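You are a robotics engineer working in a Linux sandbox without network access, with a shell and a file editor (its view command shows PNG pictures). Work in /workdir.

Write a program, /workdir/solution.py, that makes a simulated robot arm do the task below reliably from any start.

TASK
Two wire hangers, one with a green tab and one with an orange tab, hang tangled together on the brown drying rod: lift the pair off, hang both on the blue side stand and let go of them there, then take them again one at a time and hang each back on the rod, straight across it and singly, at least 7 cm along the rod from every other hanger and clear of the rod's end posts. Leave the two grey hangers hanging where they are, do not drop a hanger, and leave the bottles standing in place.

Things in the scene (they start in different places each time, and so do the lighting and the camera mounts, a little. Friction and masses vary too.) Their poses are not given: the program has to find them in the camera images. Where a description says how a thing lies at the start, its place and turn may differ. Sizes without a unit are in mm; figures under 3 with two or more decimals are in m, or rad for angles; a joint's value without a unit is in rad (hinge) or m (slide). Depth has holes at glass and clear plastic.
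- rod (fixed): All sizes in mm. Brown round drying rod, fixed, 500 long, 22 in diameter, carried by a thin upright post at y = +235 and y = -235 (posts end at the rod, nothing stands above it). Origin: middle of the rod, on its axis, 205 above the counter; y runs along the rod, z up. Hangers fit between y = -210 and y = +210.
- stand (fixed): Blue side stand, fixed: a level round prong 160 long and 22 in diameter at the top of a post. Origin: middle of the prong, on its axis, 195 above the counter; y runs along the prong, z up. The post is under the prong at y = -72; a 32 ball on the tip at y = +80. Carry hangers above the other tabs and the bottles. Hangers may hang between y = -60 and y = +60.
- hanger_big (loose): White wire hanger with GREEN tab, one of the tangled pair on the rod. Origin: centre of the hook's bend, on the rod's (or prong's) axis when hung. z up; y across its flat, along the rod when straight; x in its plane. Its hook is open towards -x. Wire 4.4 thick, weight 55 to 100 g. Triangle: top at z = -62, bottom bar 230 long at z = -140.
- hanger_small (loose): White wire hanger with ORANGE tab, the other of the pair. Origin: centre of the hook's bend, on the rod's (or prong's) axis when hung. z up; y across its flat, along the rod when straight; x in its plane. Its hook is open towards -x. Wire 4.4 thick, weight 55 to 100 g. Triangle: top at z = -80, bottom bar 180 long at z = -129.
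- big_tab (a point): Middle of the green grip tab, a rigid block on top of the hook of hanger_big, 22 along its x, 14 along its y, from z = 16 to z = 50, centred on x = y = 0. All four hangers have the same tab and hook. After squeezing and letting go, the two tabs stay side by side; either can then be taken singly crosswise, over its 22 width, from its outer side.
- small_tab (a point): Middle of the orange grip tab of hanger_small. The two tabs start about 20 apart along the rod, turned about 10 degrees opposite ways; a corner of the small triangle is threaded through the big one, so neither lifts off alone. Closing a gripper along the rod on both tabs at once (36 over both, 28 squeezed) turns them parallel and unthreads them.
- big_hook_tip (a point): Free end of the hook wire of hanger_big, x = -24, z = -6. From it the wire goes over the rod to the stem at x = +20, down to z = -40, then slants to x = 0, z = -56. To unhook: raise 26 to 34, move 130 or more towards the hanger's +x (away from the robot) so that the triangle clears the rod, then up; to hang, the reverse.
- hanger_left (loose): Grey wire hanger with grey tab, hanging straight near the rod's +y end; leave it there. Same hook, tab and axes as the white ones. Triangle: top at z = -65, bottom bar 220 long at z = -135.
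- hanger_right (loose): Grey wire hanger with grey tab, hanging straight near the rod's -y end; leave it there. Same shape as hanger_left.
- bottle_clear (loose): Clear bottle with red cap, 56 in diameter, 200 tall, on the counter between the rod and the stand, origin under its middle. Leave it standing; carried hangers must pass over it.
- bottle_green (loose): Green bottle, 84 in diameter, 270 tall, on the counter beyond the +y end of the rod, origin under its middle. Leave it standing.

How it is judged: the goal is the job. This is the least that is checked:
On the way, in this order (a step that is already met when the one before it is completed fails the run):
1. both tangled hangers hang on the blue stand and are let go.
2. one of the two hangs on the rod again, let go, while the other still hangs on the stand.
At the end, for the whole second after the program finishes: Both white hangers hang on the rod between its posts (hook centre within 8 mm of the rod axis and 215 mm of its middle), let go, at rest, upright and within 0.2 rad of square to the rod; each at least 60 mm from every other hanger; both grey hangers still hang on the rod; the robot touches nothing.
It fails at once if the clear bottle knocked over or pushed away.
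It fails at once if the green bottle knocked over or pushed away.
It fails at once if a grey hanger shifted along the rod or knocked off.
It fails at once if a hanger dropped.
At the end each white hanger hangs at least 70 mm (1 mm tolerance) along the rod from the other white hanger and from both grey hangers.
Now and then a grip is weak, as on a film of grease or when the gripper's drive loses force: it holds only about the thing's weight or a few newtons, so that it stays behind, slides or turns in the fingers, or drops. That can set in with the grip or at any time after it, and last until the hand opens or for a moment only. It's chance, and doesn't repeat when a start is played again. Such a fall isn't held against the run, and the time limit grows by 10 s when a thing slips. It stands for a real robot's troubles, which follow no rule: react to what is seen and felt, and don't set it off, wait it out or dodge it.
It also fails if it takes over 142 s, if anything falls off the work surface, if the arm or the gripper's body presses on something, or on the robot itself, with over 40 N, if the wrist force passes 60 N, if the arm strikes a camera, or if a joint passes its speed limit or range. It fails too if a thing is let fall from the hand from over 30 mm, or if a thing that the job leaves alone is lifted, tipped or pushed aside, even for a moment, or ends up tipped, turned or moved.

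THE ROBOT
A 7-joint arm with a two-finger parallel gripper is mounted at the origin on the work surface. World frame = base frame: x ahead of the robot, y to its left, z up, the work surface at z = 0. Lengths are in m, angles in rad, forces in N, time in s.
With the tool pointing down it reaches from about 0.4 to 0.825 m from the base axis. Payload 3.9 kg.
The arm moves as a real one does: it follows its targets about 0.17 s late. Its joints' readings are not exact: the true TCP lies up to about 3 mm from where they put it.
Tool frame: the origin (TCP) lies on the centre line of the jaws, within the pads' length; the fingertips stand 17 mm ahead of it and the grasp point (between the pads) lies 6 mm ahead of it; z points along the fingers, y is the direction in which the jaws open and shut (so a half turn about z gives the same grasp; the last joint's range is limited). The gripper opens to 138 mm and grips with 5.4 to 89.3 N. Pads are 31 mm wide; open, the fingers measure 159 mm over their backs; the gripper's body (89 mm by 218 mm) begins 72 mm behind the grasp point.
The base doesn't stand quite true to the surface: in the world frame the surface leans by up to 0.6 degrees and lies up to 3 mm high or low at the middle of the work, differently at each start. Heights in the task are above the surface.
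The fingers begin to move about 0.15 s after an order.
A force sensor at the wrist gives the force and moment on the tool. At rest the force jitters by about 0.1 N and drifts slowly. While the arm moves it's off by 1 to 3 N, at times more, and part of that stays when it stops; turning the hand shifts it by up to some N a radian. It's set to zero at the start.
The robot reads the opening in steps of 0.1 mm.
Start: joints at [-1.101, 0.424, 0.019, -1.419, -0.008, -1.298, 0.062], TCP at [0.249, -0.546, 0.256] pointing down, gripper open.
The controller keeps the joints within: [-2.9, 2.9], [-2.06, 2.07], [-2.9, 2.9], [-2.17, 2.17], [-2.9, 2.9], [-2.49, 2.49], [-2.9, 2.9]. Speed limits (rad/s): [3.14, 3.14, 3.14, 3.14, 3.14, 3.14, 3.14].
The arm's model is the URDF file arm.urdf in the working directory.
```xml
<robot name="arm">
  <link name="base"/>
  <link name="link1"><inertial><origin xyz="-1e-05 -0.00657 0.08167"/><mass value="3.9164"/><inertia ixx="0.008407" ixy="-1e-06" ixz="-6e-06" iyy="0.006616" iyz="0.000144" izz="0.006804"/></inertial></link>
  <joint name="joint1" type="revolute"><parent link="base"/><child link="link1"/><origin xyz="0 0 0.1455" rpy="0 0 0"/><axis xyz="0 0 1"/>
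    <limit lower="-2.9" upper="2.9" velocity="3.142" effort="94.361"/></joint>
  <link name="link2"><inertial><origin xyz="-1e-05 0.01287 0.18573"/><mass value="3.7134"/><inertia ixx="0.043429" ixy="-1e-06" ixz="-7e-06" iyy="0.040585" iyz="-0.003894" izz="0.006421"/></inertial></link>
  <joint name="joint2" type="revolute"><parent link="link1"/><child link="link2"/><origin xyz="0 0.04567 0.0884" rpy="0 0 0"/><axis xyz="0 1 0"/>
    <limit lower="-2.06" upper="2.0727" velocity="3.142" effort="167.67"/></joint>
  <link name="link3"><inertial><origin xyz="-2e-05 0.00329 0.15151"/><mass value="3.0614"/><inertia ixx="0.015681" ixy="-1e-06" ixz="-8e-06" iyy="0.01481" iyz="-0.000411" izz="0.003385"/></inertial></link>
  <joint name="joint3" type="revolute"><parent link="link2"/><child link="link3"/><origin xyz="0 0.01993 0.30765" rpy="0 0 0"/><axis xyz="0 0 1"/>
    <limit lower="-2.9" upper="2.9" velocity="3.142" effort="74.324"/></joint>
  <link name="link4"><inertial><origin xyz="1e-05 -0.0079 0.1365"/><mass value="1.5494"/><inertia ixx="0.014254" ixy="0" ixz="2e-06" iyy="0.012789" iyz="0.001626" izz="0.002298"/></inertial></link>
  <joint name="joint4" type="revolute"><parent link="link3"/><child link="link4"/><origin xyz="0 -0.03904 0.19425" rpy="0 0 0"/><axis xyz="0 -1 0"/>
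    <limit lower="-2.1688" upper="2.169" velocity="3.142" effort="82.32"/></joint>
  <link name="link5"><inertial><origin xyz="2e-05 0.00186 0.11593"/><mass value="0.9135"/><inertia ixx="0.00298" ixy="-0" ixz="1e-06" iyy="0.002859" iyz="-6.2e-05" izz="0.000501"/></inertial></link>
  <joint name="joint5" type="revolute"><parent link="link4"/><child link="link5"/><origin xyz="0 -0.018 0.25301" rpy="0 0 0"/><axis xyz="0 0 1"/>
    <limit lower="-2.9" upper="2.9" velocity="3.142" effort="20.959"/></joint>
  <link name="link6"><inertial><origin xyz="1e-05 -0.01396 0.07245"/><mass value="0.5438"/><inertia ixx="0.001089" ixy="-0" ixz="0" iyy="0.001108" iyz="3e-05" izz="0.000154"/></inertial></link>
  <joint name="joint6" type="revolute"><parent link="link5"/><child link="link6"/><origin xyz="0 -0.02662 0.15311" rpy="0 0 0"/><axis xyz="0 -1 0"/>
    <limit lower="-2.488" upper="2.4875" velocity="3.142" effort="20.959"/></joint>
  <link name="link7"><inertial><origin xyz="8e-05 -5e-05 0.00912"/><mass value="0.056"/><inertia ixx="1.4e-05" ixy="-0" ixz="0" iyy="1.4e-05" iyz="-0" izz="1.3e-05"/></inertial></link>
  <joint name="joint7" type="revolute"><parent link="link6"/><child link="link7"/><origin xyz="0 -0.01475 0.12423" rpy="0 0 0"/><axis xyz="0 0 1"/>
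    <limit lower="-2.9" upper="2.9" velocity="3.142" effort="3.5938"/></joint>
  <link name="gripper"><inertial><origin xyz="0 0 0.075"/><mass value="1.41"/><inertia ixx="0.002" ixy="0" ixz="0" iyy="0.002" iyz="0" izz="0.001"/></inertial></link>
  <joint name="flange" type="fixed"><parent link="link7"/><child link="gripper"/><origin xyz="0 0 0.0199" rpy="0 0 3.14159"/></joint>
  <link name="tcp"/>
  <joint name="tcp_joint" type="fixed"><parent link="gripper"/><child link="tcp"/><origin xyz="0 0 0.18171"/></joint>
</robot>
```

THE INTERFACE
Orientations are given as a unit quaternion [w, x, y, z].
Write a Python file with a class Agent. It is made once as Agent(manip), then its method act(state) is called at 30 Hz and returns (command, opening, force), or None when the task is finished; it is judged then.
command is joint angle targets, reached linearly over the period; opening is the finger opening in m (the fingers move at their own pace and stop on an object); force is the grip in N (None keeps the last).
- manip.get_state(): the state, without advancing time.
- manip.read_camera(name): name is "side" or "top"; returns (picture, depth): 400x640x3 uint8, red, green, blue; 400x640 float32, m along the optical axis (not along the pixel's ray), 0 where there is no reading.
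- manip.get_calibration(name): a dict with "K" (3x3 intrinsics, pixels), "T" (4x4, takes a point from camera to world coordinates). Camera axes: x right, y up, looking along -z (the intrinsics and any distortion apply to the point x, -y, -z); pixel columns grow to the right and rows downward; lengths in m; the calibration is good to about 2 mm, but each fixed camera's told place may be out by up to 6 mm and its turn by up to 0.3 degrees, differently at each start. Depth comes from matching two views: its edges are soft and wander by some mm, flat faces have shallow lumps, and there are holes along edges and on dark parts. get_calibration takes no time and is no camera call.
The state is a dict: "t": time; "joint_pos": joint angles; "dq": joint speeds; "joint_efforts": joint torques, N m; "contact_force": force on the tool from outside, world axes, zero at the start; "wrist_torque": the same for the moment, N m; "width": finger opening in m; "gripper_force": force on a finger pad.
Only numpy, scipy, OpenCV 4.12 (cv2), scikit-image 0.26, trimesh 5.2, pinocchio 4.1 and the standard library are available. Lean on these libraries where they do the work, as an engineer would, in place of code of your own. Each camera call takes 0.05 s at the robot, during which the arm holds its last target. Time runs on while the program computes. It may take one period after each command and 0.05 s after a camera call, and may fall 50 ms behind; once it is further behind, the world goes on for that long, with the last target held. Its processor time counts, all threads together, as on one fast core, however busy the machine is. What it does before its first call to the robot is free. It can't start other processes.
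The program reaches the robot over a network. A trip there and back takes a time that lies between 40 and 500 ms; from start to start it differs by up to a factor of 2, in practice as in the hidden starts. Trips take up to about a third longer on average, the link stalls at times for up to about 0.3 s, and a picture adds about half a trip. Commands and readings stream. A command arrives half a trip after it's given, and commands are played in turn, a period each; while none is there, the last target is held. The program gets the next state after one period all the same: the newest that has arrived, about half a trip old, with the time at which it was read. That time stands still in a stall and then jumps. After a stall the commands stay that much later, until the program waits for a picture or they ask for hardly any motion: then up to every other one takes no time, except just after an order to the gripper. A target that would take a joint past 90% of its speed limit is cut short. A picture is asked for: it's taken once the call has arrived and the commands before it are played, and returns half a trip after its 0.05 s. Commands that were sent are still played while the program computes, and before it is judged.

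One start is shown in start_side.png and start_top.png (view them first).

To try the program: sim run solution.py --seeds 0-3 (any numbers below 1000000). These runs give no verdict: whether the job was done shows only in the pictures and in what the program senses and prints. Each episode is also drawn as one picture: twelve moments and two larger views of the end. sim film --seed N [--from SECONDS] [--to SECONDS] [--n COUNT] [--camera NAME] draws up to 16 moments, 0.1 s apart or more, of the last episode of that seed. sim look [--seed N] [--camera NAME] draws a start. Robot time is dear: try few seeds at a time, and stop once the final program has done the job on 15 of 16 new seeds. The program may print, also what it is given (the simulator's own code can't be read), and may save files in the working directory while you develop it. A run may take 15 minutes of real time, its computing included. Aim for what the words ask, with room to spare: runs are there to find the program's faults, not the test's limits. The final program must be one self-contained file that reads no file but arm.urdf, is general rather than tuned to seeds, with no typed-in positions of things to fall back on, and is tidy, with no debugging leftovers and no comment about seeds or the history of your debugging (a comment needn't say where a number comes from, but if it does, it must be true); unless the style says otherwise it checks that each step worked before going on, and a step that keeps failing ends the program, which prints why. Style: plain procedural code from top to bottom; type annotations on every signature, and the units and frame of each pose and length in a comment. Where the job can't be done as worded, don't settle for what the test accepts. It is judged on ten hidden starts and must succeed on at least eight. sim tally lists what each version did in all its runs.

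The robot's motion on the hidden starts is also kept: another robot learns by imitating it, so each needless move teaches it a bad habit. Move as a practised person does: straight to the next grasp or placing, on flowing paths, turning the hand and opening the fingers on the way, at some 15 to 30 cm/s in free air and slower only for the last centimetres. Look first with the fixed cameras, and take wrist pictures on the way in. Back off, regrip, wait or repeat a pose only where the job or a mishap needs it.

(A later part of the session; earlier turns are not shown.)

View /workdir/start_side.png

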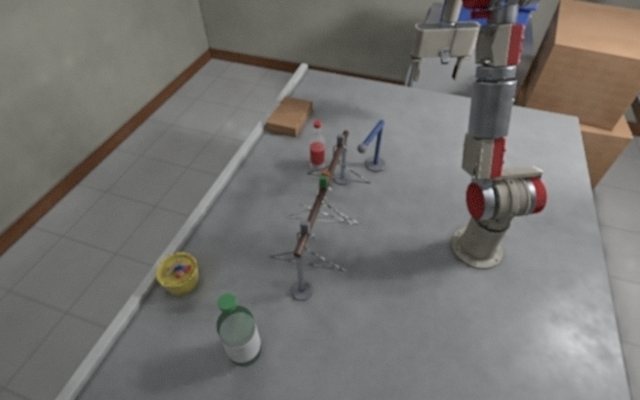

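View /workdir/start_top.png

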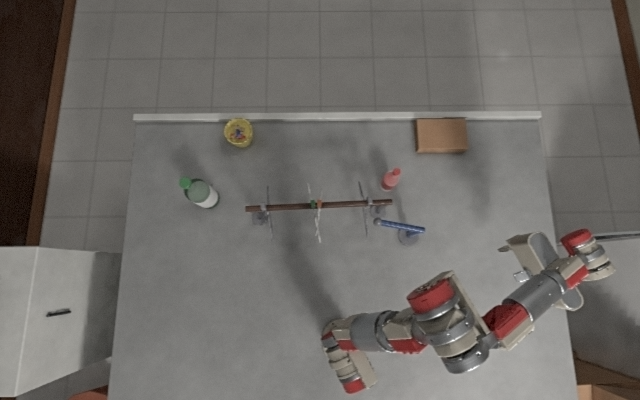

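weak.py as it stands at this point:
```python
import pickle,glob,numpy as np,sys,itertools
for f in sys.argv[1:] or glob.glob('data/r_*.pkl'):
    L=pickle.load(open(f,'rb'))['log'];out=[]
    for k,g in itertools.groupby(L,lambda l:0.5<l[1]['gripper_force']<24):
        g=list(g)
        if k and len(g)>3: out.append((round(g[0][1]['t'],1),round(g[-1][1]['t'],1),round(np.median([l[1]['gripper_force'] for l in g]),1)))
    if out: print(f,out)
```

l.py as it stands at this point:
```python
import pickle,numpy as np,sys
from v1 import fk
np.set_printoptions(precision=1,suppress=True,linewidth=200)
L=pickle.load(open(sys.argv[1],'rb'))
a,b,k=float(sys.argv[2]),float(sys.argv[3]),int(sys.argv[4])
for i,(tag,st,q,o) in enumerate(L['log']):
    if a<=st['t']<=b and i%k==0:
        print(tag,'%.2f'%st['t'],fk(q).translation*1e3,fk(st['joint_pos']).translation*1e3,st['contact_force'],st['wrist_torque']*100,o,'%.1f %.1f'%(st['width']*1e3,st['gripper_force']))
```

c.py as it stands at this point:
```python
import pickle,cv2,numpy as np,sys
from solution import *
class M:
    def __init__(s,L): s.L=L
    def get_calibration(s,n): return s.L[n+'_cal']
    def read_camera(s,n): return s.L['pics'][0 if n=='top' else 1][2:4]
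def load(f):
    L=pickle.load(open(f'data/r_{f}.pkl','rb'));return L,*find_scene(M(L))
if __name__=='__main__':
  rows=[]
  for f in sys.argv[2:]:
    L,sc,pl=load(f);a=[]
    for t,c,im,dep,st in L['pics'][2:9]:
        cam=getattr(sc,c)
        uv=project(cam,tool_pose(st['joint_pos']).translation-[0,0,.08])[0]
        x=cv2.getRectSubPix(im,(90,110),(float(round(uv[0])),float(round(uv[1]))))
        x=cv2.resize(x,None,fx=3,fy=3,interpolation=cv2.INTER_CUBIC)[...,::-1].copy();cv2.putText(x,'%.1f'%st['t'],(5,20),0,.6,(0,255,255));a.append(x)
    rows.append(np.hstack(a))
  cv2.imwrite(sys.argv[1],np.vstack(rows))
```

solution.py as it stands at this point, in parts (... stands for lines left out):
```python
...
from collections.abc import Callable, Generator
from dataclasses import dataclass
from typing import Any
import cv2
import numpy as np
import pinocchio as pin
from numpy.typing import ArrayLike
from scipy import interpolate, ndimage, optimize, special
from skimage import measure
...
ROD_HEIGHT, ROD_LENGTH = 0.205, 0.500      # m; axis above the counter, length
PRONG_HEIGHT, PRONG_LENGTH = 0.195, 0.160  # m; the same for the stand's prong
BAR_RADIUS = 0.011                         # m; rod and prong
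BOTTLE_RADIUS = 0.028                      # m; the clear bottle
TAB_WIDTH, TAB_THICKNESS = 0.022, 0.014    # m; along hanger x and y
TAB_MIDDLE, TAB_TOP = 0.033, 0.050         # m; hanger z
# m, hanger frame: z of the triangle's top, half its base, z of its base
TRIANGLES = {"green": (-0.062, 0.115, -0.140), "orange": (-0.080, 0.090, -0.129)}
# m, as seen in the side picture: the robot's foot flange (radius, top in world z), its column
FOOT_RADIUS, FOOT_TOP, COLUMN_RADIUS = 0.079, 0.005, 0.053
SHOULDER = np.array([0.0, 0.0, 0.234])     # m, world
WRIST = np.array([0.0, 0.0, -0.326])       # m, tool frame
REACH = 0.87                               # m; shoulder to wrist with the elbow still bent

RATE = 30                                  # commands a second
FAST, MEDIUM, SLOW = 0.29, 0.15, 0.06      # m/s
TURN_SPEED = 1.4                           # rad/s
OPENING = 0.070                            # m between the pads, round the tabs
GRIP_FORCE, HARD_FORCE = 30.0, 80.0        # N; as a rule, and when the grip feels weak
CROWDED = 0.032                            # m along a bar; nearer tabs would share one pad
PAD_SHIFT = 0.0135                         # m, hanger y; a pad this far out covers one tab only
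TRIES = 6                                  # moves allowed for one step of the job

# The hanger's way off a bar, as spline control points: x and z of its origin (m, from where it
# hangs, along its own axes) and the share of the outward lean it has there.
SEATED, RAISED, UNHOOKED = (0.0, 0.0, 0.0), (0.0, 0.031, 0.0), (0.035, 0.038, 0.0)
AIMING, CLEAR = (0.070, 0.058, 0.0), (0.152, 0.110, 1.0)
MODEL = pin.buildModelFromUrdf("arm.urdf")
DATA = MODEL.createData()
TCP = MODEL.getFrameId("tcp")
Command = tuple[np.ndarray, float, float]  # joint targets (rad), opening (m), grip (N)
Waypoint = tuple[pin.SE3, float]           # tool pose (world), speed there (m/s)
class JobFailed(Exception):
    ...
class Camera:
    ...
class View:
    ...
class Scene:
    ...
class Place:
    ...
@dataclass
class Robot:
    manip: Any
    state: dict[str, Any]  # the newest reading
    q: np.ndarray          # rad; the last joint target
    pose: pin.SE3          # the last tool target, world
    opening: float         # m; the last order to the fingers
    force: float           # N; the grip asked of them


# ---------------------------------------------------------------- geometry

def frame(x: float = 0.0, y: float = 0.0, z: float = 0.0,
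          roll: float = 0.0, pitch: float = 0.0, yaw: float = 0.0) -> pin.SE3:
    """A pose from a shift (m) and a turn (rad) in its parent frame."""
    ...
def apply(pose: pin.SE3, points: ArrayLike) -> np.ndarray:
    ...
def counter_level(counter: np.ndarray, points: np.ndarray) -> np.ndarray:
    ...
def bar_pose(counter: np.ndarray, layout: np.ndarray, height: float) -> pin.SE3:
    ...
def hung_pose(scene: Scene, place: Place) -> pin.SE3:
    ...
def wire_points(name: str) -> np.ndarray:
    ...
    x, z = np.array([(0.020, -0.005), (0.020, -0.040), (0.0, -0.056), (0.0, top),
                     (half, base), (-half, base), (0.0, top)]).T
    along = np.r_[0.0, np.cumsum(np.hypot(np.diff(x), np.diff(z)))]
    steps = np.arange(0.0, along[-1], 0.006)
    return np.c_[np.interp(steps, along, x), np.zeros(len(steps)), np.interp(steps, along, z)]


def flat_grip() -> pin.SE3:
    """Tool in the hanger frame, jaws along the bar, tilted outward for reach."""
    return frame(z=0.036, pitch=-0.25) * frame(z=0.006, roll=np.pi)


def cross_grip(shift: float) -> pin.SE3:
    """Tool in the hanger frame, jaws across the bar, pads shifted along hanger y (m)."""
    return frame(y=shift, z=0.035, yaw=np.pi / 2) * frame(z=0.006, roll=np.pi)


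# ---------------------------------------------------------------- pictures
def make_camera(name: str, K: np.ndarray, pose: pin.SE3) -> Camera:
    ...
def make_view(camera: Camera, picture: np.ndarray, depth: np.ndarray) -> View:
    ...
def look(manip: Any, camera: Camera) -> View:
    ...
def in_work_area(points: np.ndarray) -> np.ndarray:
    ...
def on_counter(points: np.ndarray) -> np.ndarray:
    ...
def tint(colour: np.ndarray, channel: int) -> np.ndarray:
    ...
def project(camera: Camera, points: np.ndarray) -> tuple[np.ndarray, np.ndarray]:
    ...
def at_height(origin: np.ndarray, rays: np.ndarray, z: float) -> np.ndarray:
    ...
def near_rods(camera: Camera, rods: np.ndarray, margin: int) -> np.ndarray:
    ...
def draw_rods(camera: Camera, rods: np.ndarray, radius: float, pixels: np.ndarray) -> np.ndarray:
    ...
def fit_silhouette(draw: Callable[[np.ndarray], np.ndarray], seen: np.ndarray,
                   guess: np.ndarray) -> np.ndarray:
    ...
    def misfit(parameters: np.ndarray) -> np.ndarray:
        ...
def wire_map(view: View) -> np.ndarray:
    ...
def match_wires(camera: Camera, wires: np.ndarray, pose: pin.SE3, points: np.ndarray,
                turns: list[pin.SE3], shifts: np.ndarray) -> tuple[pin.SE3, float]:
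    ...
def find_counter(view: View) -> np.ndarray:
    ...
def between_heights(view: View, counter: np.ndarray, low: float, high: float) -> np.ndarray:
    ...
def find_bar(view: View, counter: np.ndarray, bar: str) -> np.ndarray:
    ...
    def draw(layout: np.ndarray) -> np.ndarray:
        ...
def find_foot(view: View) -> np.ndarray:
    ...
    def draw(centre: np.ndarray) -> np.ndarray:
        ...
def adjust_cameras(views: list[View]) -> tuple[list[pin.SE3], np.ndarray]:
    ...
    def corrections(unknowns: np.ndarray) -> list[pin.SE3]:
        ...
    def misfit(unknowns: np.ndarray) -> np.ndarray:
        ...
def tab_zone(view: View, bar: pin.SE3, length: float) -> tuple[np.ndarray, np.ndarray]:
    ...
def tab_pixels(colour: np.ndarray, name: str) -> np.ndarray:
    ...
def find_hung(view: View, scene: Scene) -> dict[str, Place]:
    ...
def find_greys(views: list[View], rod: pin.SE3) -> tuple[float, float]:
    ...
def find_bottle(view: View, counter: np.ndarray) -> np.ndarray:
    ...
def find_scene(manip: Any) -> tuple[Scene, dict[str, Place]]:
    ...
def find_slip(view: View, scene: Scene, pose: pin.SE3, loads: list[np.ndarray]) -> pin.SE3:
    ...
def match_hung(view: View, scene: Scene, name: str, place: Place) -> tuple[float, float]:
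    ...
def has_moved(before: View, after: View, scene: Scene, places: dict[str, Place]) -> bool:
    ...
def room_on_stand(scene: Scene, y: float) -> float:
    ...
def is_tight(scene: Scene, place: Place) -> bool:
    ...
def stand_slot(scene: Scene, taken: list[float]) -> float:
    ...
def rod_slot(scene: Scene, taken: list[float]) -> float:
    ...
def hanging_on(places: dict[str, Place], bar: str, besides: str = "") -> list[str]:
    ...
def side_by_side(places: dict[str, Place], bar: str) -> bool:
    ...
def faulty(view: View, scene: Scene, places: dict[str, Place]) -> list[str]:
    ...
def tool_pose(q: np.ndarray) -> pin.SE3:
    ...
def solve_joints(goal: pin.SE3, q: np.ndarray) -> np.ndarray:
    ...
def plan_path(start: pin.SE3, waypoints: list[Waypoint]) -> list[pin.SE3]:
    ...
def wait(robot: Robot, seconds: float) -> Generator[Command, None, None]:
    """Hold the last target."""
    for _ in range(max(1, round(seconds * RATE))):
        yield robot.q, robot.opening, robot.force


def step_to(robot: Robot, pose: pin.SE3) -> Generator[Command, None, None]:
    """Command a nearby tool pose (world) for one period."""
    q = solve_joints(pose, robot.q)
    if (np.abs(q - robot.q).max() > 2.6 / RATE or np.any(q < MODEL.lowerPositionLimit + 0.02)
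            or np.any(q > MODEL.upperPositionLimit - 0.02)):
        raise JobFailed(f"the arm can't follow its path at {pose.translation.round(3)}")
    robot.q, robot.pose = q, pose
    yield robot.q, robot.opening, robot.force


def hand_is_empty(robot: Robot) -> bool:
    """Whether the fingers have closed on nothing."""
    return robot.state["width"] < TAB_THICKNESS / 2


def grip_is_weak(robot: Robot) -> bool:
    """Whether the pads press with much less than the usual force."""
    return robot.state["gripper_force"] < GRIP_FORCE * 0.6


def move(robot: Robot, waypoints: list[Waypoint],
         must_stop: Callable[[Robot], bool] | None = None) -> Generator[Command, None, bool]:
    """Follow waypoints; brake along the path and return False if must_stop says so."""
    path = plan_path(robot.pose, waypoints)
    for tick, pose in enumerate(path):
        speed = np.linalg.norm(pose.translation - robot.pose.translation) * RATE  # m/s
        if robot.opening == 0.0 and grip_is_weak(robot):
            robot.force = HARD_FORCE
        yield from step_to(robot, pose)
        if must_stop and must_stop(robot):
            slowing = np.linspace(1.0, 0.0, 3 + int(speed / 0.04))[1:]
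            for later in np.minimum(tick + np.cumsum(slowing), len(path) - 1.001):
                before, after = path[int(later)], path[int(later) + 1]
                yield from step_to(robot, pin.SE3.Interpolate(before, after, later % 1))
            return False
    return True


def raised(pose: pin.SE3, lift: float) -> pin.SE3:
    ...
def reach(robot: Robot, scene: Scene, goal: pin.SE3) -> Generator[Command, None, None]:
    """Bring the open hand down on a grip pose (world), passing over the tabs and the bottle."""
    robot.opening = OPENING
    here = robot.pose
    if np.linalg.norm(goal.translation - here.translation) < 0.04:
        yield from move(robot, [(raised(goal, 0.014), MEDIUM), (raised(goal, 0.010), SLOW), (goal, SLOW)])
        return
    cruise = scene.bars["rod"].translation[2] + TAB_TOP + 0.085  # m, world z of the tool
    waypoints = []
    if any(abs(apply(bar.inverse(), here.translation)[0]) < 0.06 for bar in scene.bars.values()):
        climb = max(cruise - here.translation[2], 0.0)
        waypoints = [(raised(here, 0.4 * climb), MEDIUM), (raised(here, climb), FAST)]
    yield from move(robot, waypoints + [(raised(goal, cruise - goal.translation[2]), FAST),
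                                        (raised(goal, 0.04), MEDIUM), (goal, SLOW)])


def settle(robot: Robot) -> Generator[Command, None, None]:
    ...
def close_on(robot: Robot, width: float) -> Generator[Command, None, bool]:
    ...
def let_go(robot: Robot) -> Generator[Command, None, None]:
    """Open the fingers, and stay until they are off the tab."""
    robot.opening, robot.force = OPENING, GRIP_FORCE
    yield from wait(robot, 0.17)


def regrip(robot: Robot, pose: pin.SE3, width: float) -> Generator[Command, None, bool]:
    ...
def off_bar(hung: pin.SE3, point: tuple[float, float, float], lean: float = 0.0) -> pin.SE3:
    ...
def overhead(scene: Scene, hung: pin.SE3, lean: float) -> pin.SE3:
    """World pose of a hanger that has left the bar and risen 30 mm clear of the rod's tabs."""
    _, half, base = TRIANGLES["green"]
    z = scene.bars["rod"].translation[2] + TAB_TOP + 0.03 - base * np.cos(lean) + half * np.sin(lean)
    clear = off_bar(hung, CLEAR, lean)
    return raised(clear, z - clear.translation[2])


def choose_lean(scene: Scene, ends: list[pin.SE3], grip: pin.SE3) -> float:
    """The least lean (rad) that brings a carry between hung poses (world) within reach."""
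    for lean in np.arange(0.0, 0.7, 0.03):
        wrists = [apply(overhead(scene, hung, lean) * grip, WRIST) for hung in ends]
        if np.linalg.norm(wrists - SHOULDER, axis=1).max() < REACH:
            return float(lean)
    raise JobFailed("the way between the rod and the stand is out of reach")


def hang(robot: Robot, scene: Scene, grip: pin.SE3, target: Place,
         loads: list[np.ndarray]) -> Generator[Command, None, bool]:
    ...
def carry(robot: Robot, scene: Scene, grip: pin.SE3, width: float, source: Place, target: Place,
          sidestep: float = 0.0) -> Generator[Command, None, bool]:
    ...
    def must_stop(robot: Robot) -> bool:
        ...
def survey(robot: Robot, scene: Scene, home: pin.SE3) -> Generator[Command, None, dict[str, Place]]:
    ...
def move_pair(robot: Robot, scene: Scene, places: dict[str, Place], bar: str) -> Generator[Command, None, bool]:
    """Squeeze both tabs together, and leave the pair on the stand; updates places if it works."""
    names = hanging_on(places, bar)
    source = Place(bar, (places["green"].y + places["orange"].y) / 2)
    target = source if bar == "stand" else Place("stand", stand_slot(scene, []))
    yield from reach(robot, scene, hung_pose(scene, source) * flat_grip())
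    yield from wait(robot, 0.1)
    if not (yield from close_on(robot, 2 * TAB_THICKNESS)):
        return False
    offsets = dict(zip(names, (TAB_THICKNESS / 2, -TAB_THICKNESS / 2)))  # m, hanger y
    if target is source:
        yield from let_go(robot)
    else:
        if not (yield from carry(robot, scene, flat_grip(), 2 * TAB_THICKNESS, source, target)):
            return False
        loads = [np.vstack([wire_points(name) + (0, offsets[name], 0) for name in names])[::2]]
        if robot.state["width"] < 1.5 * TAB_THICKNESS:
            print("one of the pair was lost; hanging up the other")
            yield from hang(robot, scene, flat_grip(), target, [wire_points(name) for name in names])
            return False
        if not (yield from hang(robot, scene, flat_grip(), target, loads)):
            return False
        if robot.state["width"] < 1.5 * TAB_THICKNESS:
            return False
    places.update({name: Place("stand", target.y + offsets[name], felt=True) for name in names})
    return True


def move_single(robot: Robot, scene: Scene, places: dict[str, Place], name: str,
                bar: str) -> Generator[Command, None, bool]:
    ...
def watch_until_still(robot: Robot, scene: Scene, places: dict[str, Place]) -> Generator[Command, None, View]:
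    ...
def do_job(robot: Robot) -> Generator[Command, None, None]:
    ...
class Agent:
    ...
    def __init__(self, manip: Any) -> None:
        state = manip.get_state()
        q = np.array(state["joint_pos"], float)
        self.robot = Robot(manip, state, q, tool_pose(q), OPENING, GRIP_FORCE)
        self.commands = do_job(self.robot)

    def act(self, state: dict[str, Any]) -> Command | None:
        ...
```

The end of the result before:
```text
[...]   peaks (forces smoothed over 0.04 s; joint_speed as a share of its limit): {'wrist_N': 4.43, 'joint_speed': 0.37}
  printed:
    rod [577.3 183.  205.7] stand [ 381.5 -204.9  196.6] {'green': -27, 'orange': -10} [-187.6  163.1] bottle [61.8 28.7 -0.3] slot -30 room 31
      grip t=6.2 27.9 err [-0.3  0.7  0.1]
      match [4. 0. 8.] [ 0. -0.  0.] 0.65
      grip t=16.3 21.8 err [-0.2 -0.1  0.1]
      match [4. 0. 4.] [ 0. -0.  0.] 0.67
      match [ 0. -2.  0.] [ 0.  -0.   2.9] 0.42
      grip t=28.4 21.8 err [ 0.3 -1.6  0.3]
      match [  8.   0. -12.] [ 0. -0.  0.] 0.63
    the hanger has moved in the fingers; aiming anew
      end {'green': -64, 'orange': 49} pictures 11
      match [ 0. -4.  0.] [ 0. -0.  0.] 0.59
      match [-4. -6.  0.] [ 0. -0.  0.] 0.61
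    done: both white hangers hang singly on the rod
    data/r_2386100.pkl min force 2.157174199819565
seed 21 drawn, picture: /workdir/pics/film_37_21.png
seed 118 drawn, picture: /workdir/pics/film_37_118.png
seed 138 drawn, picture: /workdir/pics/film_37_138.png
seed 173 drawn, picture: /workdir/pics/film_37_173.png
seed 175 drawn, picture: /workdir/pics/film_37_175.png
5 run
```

```bash
cd /workdir; python weak.py data/r_{2597233,2533299,2659049,2386100}.pkl; python l.py data/r_2597233.pkl 15.9 18.6 3 | cut -c1-140; cat > k.py <<'E'
from c import *
np.set_printoptions(precision=1,suppress=True,linewidth=200)
rows=[]
for f in sys.argv[1:]:
    L,sc,pl=load(f);log=L['log']
    # clearance of the carried big triangle from bottle / grey tabs, by joint readings
    best=[9,9];S=sc.bars['stand'].inverse();W=wire_points('green');ph=0;prev=False;qs=[]
    for _,st,q,o in log:
        held=st['gripper_force']>2
        if not held: continue
        T=tool_pose(st['joint_pos']);w=st['width']
        if w>.026: P=np.r_[[apply(T*flat_grip().inverse(),W+(0,y,0)) for y in(-.007,.007)]].reshape(-1,3)
        else:
            first=st['t']<[p[4]['t'] for p in L['pics']][5]-1
            P=apply(T*cross_grip(.0135 if first else 0).inverse(),W)
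        d=np.hypot(np.maximum(np.linalg.norm(P[:,:2]-sc.bottle[:2],axis=1)-.028,0),np.maximum(P[:,2]-sc.bottle[2]-.005,0))-.0022
        best[0]=min(best[0],d.min())
        R=apply(sc.bars['rod'].inverse(),P)
        for g in sc.greys: best[1]=min(best[1],np.linalg.norm(np.maximum(abs(R-[0,g,.025])-[.022,.007,.025],0),axis=1).min())
    Q=np.array([l[2] for l in log])
    print(f,'bottle, grey gap mm',np.array(best)*1e3,'q max',abs(Q).max(0).round(2).tolist(),'q4 min',abs(Q[:,3]).min().round(2))
    uv=project(sc.side,sc.bottle-[0,0,.09])[0];c=(float(round(uv[0])),float(round(uv[1])))
    a,b=[cv2.getRectSubPix(p[2],(60,80),c).astype(float) for p in(L['pics'][1],L['pics'][-2 if 0 else 3])]
    e=cv2.getRectSubPix(L['pics'][-1][2],(60,80),c).astype(float)
    rows.append(np.vstack([a,np.clip(128+2*(a-b),0,255),np.clip(128+2*(a-e),0,255)]))
cv2.imwrite('a.png',cv2.resize(np.hstack(rows).astype('u1')[...,::-1],None,fx=4,fy=4))
E
python k.py 2853783 2597233 2533299 2659049 2386100
```

View /workdir/a.png

View /workdir/pics/film_37_21.png

```text
data/r_2597233.pkl [(16.3, 17.3, np.float64(4.8))]
data/r_2659049.pkl [(26.8, 27.9, np.float64(2.2))]
 15.93 [ 517.5 -227.2  236.3] [ 517.4 -227.2  236.3] [-2.3 -1.2 -1.2] [ 5.8 -8.2  6.9] 0.0 49.1 0.0
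 16.02 [ 517.5 -227.2  236.3] [ 517.4 -227.1  236.3] [-2.1 -1.3 -1.3] [ 5.6 -8.   5.1] 0.0 25.0 0.0
 16.11 [ 517.5 -227.2  236.5] [ 517.7 -227.1  236.2] [-2.3 -1.3 -1.4] [  6.  -10.4   6.6] 0.0 21.8 30.0
 16.23 [ 517.6 -227.2  238.6] [ 517.6 -227.1  236.3] [-1.8 -1.3 -1.1] [ 4.8 -4.3  5.6] 0.0 21.8 30.0
 16.32 [ 517.6 -227.2  239.3] [ 517.4 -227.1  236.2] [-1.9 -1.5 -1.3] [  4.7 -10.5   5.6] 0.0 21.9 5.1
 16.47 [ 517.6 -227.2  239. ] [ 517.4 -227.1  236.3] [-2.1 -1.4 -1.4] [  4.3 -10.9   4.1] 0.0 21.9 4.8
 16.55 [ 517.5 -227.2  237.7] [ 517.4 -227.1  236.3] [-1.9 -1.3 -1.4] [  6.1 -13.1   6.2] 0.0 21.9 4.8
 16.61 [ 517.5 -227.2  236.5] [ 517.5 -227.2  236.4] [-1.9 -1.2 -1.7] [ 6.5 -7.2  5.3] 0.0 21.9 4.8
 16.69 [ 517.5 -227.2  236.3] [ 517.7 -227.4  236.8] [-2.2 -1.  -2.1] [ 8.7 -1.   5.8] 0.0 21.9 4.8
 16.86 [ 517.5 -227.2  236.3] [ 518.1 -227.7  238.9] [-2.1 -1.5 -1.8] [ 5.1 -7.5  4.9] 0.07 21.9 4.8
 16.96 [ 517.5 -227.2  236.3] [ 517.9 -227.4  238.9] [-1.8 -1.4 -1.2] [ 4.8 -6.3  4.9] 0.07 21.9 4.8
 17.02 [ 517.5 -227.2  236.3] [ 517.6 -227.3  238.5] [-1.9 -1.  -0.6] [ 8.5 -2.6  5.5] 0.07 21.9 4.8
 17.16 [ 517.5 -227.2  236.3] [ 517.5 -227.1  237.5] [-1.9 -1.2 -0.9] [ 6.9 -9.5  5.8] 0.07 21.9 4.8
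 17.23 [ 517.5 -227.2  236.3] [ 517.5 -227.1  237.1] [-1.9 -1.5 -1. ] [ 6.2 -6.2  5.7] 0.07 21.9 4.8
 17.37 [ 517.5 -227.2  236.3] [ 517.7 -227.2  236.6] [-1.8 -1.3 -1.3] [  5.9 -10.6   7. ] 0.0 34.8 0.0
 17.46 [ 517.5 -227.2  236.3] [ 517.7 -227.3  236.6] [-1.8 -1.4 -1.3] [  6.4 -10.    5.3] 0.0 58.1 0.0
 17.56 [ 517.5 -227.2  236.3] [ 517.7 -227.3  236.6] [-1.9 -1.4 -1.2] [  5.8 -10.3   5.8] 0.0 68.5 0.0
 17.59 [ 517.5 -227.2  236.3] [ 517.7 -227.3  236.6] [-2.  -1.4 -1.2] [  3.3 -10.5   5.4] 0.0 69.2 0.0
 17.76 [ 517.5 -227.2  236.3] [ 517.8 -227.4  236.6] [-1.8 -1.3 -1.2] [ 6.1 -8.1  6.1] 0.0 70.0 0.0
 17.87 [ 517.5 -227.2  236.3] [ 517.8 -227.4  236.6] [-1.8 -1.4 -1.2] [ 6.2 -9.4  6.3] 0.0 69.0 0.0
 17.96 [ 517.5 -227.2  236.3] [ 517.8 -227.4  236.6] [-1.9 -1.4 -1.3] [  6.2 -10.3   5.2] 0.0 51.1 0.0
 18.06 [ 517.5 -227.2  236.3] [ 517.8 -227.4  236.6] [-1.9 -1.3 -1.2] [ 5.7 -7.5  5.2] 0.0 25.0 0.0
 18.16 [ 517.5 -227.2  236.5] [ 517.7 -227.4  236.6] [-2.3 -1.3 -0.9] [4.6 0.7 4.5] 0.0 21.8 30.0
 18.26 [ 517.6 -227.2  238.6] [ 517.7 -227.4  236.6] [-2.4 -1.3 -1. ] [5.  2.8 3.6] 0.0 21.8 30.0
 18.34 [ 518.1 -227.1  244.3] [ 517.7 -227.4  236.6] [-2.4 -1.3 -1.1] [5.3 1.5 4.8] 0.0 21.8 30.0
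 18.41 [ 519.5 -227.   252. ] [ 517.7 -227.4  236.6] [-2.4 -1.2 -1. ] [7.7 2.3 4.8] 0.0 21.8 30.0
 18.54 [ 522.6 -227.   259.7] [ 517.7 -227.4  236.6] [-2.3 -1.2 -0.9] [7.6 1.7 4. ] 0.0 21.8 30.0
2853783 bottle, grey gap mm [ 1.  25.9] q max [1.11, 0.55, 0.3, 1.97, 0.19, 1.87, 2.0] q4 min 0.75
2597233 bottle, grey gap mm [ 8.9 38.3] q max [1.11, 0.53, 0.36, 2.01, 0.11, 1.73, 1.89] q4 min 0.8
2533299 bottle, grey gap mm [ 2.6 29.2] q max [1.1, 0.56, 0.28, 2.08, 0.19, 1.72, 1.99] q4 min 0.82
2659049 bottle, grey gap mm [19.9 57.4] q max [1.1, 0.53, 0.33, 2.0, 0.17, 1.75, 2.09] q4 min 0.77
2386100 bottle, grey gap mm [18.  26.8] q max [1.1, 0.6, 0.26, 1.97, 0.21, 1.7, 2.15] q4 min 0.8
```

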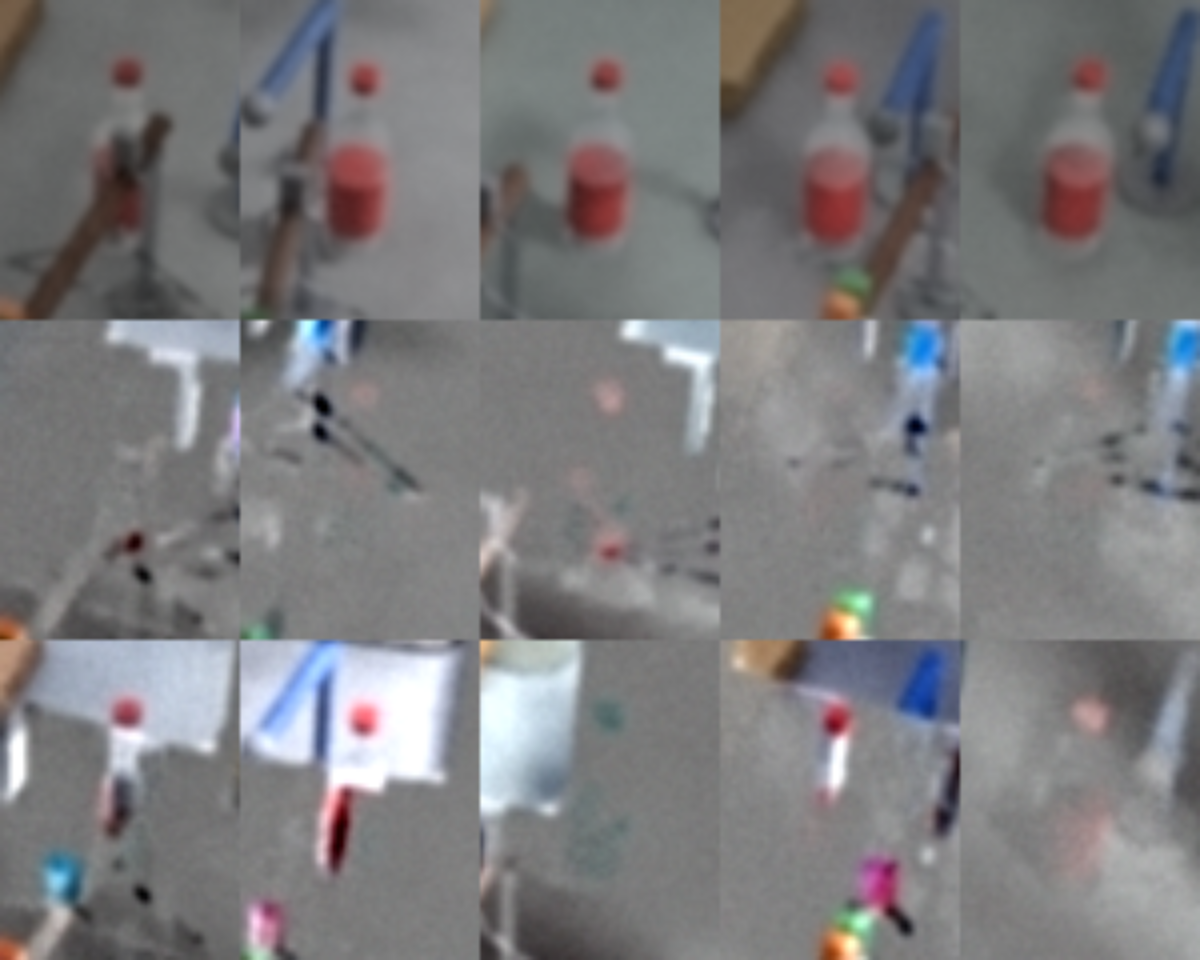

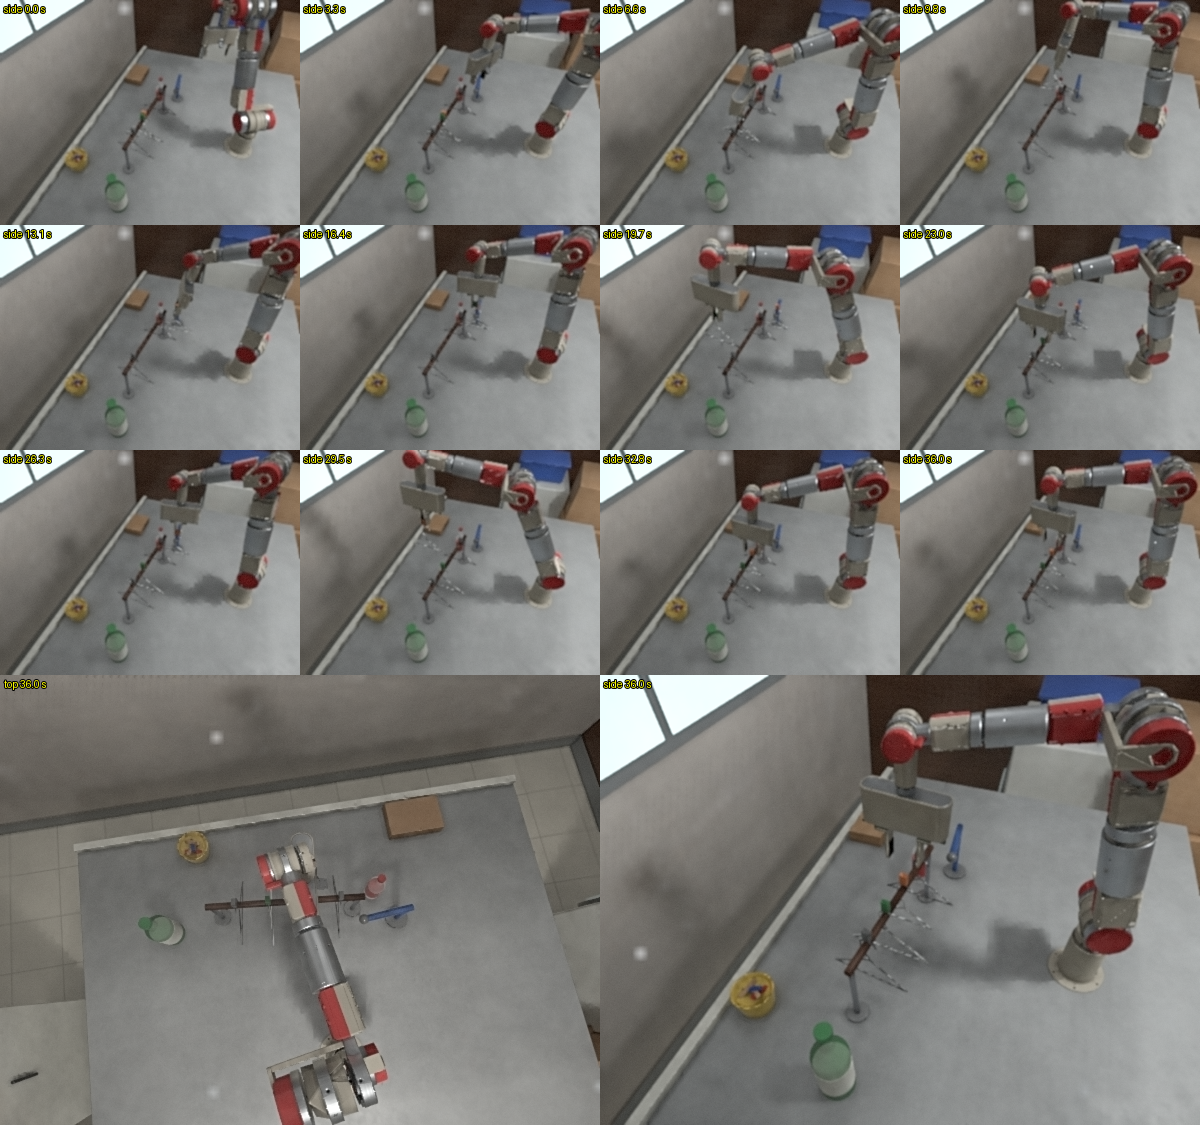

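```bash
cd /workdir; python - <<'E'
s=open('solution.py').read()
def rep(a,b,n=1):
    global s
    assert s.count(a)==n,(a,s.count(a))
    s=s.replace(a,b)
def between(a,b,new):
    global s
    i=s.index(a);j=s.index(b,i);s=s[:i]+new+s[j:]
rep('GRIP_FORCE, HARD_FORCE = 30.0, 80.0        # N; as a rule, and when the grip feels weak\n','GRIP_FORCE = 30.0                          # N\n')
rep('    force: float           # N; the grip asked of them\n','')
rep('robot.q, robot.opening, robot.force','robot.q, robot.opening, GRIP_FORCE',2)
rep('OPENING, GRIP_FORCE)','OPENING)')
rep('robot.opening, robot.force = OPENING, GRIP_FORCE','robot.opening = OPENING')
rep('''        if robot.opening == 0.0 and grip_is_weak(robot):
            robot.force = HARD_FORCE
''','')
rep('REACH = 0.87                               # m; shoulder to wrist with the elbow still bent','NEAREST, FARTHEST = 0.48, 0.87             # m; shoulder to wrist, well within the elbow\'s range')
between('def flat_grip','def cross_grip','''def flat_grip(tilt: float) -> pin.SE3:
    """Tool in the hanger frame, jaws along the bar, fingers tilted (rad) away from the robot."""
    return frame(z=0.036, pitch=-tilt) * frame(z=0.006, roll=np.pi)


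''')
between('def choose_lean','def hang(','''def arm_span(pose: pin.SE3) -> float:
    """Distance (m) from the shoulder to the wrist for a tool pose (world)."""
    return float(np.linalg.norm(apply(pose, WRIST) - SHOULDER))


def choose_tilt(ends: list[pin.SE3]) -> float:
    """A tilt (rad) for flat_grip that adds reach without cramping the arm at hung poses (world)."""
    for tilt in np.arange(0.25, 0.0, -0.05):
        if all(arm_span(hung * flat_grip(tilt)) > NEAREST for hung in ends):
            return float(tilt)
    return 0.0


def choose_lean(scene: Scene, ends: list[pin.SE3], grip: pin.SE3) -> float:
    """The least lean (rad) that brings a carry between hung poses (world) within reach."""
    for lean in np.arange(0.0, 0.7, 0.03):
        if all(arm_span(overhead(scene, hung, lean) * grip) < FARTHEST for hung in ends):
            return float(lean)
    raise JobFailed("the way between the rod and the stand is out of reach")


''')
between('    yield from reach(robot, scene, hung_pose(scene, source) * flat_grip())','    places.update({name','''    grip = flat_grip(choose_tilt([hung_pose(scene, source), hung_pose(scene, target)]))
    offsets = dict(zip(names, (TAB_THICKNESS / 2, -TAB_THICKNESS / 2)))  # m, hanger y
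    yield from reach(robot, scene, hung_pose(scene, source) * grip)
    yield from wait(robot, 0.1)
    if not (yield from close_on(robot, 2 * TAB_THICKNESS)):
        return False
    if bar == "stand":
        yield from let_go(robot)
    else:
        if not (yield from carry(robot, scene, grip, 2 * TAB_THICKNESS, source, target)):
            return False
        if holds_both(robot):
            loads = [np.vstack([wire_points(name)[::2] + (0, offsets[name], 0) for name in names])]
        else:
            print("one of the pair was lost; hanging up the other")
            loads = [wire_points(name) for name in names]
        if not (yield from hang(robot, scene, grip, target, loads)) or not holds_both(robot):
            return False
''')
rep('''def grip_is_weak''','''def holds_both(robot: Robot) -> bool:
    """Whether the fingers are too far apart for one tab held by its flats."""
    return robot.state["width"] > 1.5 * TAB_THICKNESS


def grip_is_weak''')
open('solution.py','w').write(s)
E
cat > sweep.py <<'E'
# kinematic dry run of the whole job on extreme layouts, with perception and fingers stubbed
import solution as S,numpy as np,itertools
from solution import *
q0=np.array([-1.101, 0.424, 0.019, -1.419, -0.008, -1.298, 0.062])
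S.look=lambda *a:None;S.find_slip=lambda *a:frame();S.match_hung=lambda *a:(0,0);S.has_moved=lambda *a:False
def close(r,w):
    r.opening=0;r.state['width']=w;yield from wait(r,.6);return True
S.close_on=close
rng=np.random.default_rng(0);res=[]
for rx,ry,sx,sy in itertools.product((.43,.62),(.05,.27),(.36,.61),(-.19,-.43)):
  for k in range(4):
    c=np.zeros(3);rod=bar_pose(c,np.array([rx,ry,(-.2,.2)[k%2]]),.205);st=bar_pose(c,np.array([sx,sy,(-.25,.25)[k//2]]),.195)
    py=rng.choice([-.07,.07]);pl={'green':Place('rod',py+.01),'orange':Place('rod',py-.01)}
    sc=Scene(None,None,c,{'rod':rod,'stand':st},(-.17,.17),apply(st,[.1,rng.choice([-.01,.02,.2]),0]),None)
    S.find_scene=lambda m:(sc,pl);S.find_hung=lambda *a:pl;S.print=lambda *a:None
    class M:
        def get_state(s):return r.state
    r=Robot(M(),dict(joint_pos=q0,width=.1,gripper_force=30,t=0),q0,tool_pose(q0),.07);Q=[];err=0
    try:
        for q,o,f in do_job(r): r.state['joint_pos']=q;Q.append(q);err=max(err,np.linalg.norm(tool_pose(q).translation-r.pose.translation))
        Q=np.array(Q);res.append([*abs(Q).max(0),abs(np.diff(Q,axis=0)).max()*30,-abs(Q[:,3]).min(),err*1e3])
    except JobFailed as e: print(rx,ry,sx,sy,k,len(Q),e)
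print(np.max(res,0).round(2),len(res))
E
python sweep.py; python l.py data/r_2386100.pkl 28.3 33.5 1 | awk '{print $1,$(NF-1),$NF}' | awk '$3<29' | head; python c.py a.png 2386100 2533299
```

View /workdir/a.png

```text
[ 1.1   0.86  0.48  2.08  0.61  1.81  2.77  1.42 -0.58  0.  ] 64
28.38 31.7 0.0
28.38 31.7 0.0
28.38 31.7 0.0
28.38 31.7 0.0
28.41 22.7 2.2
```

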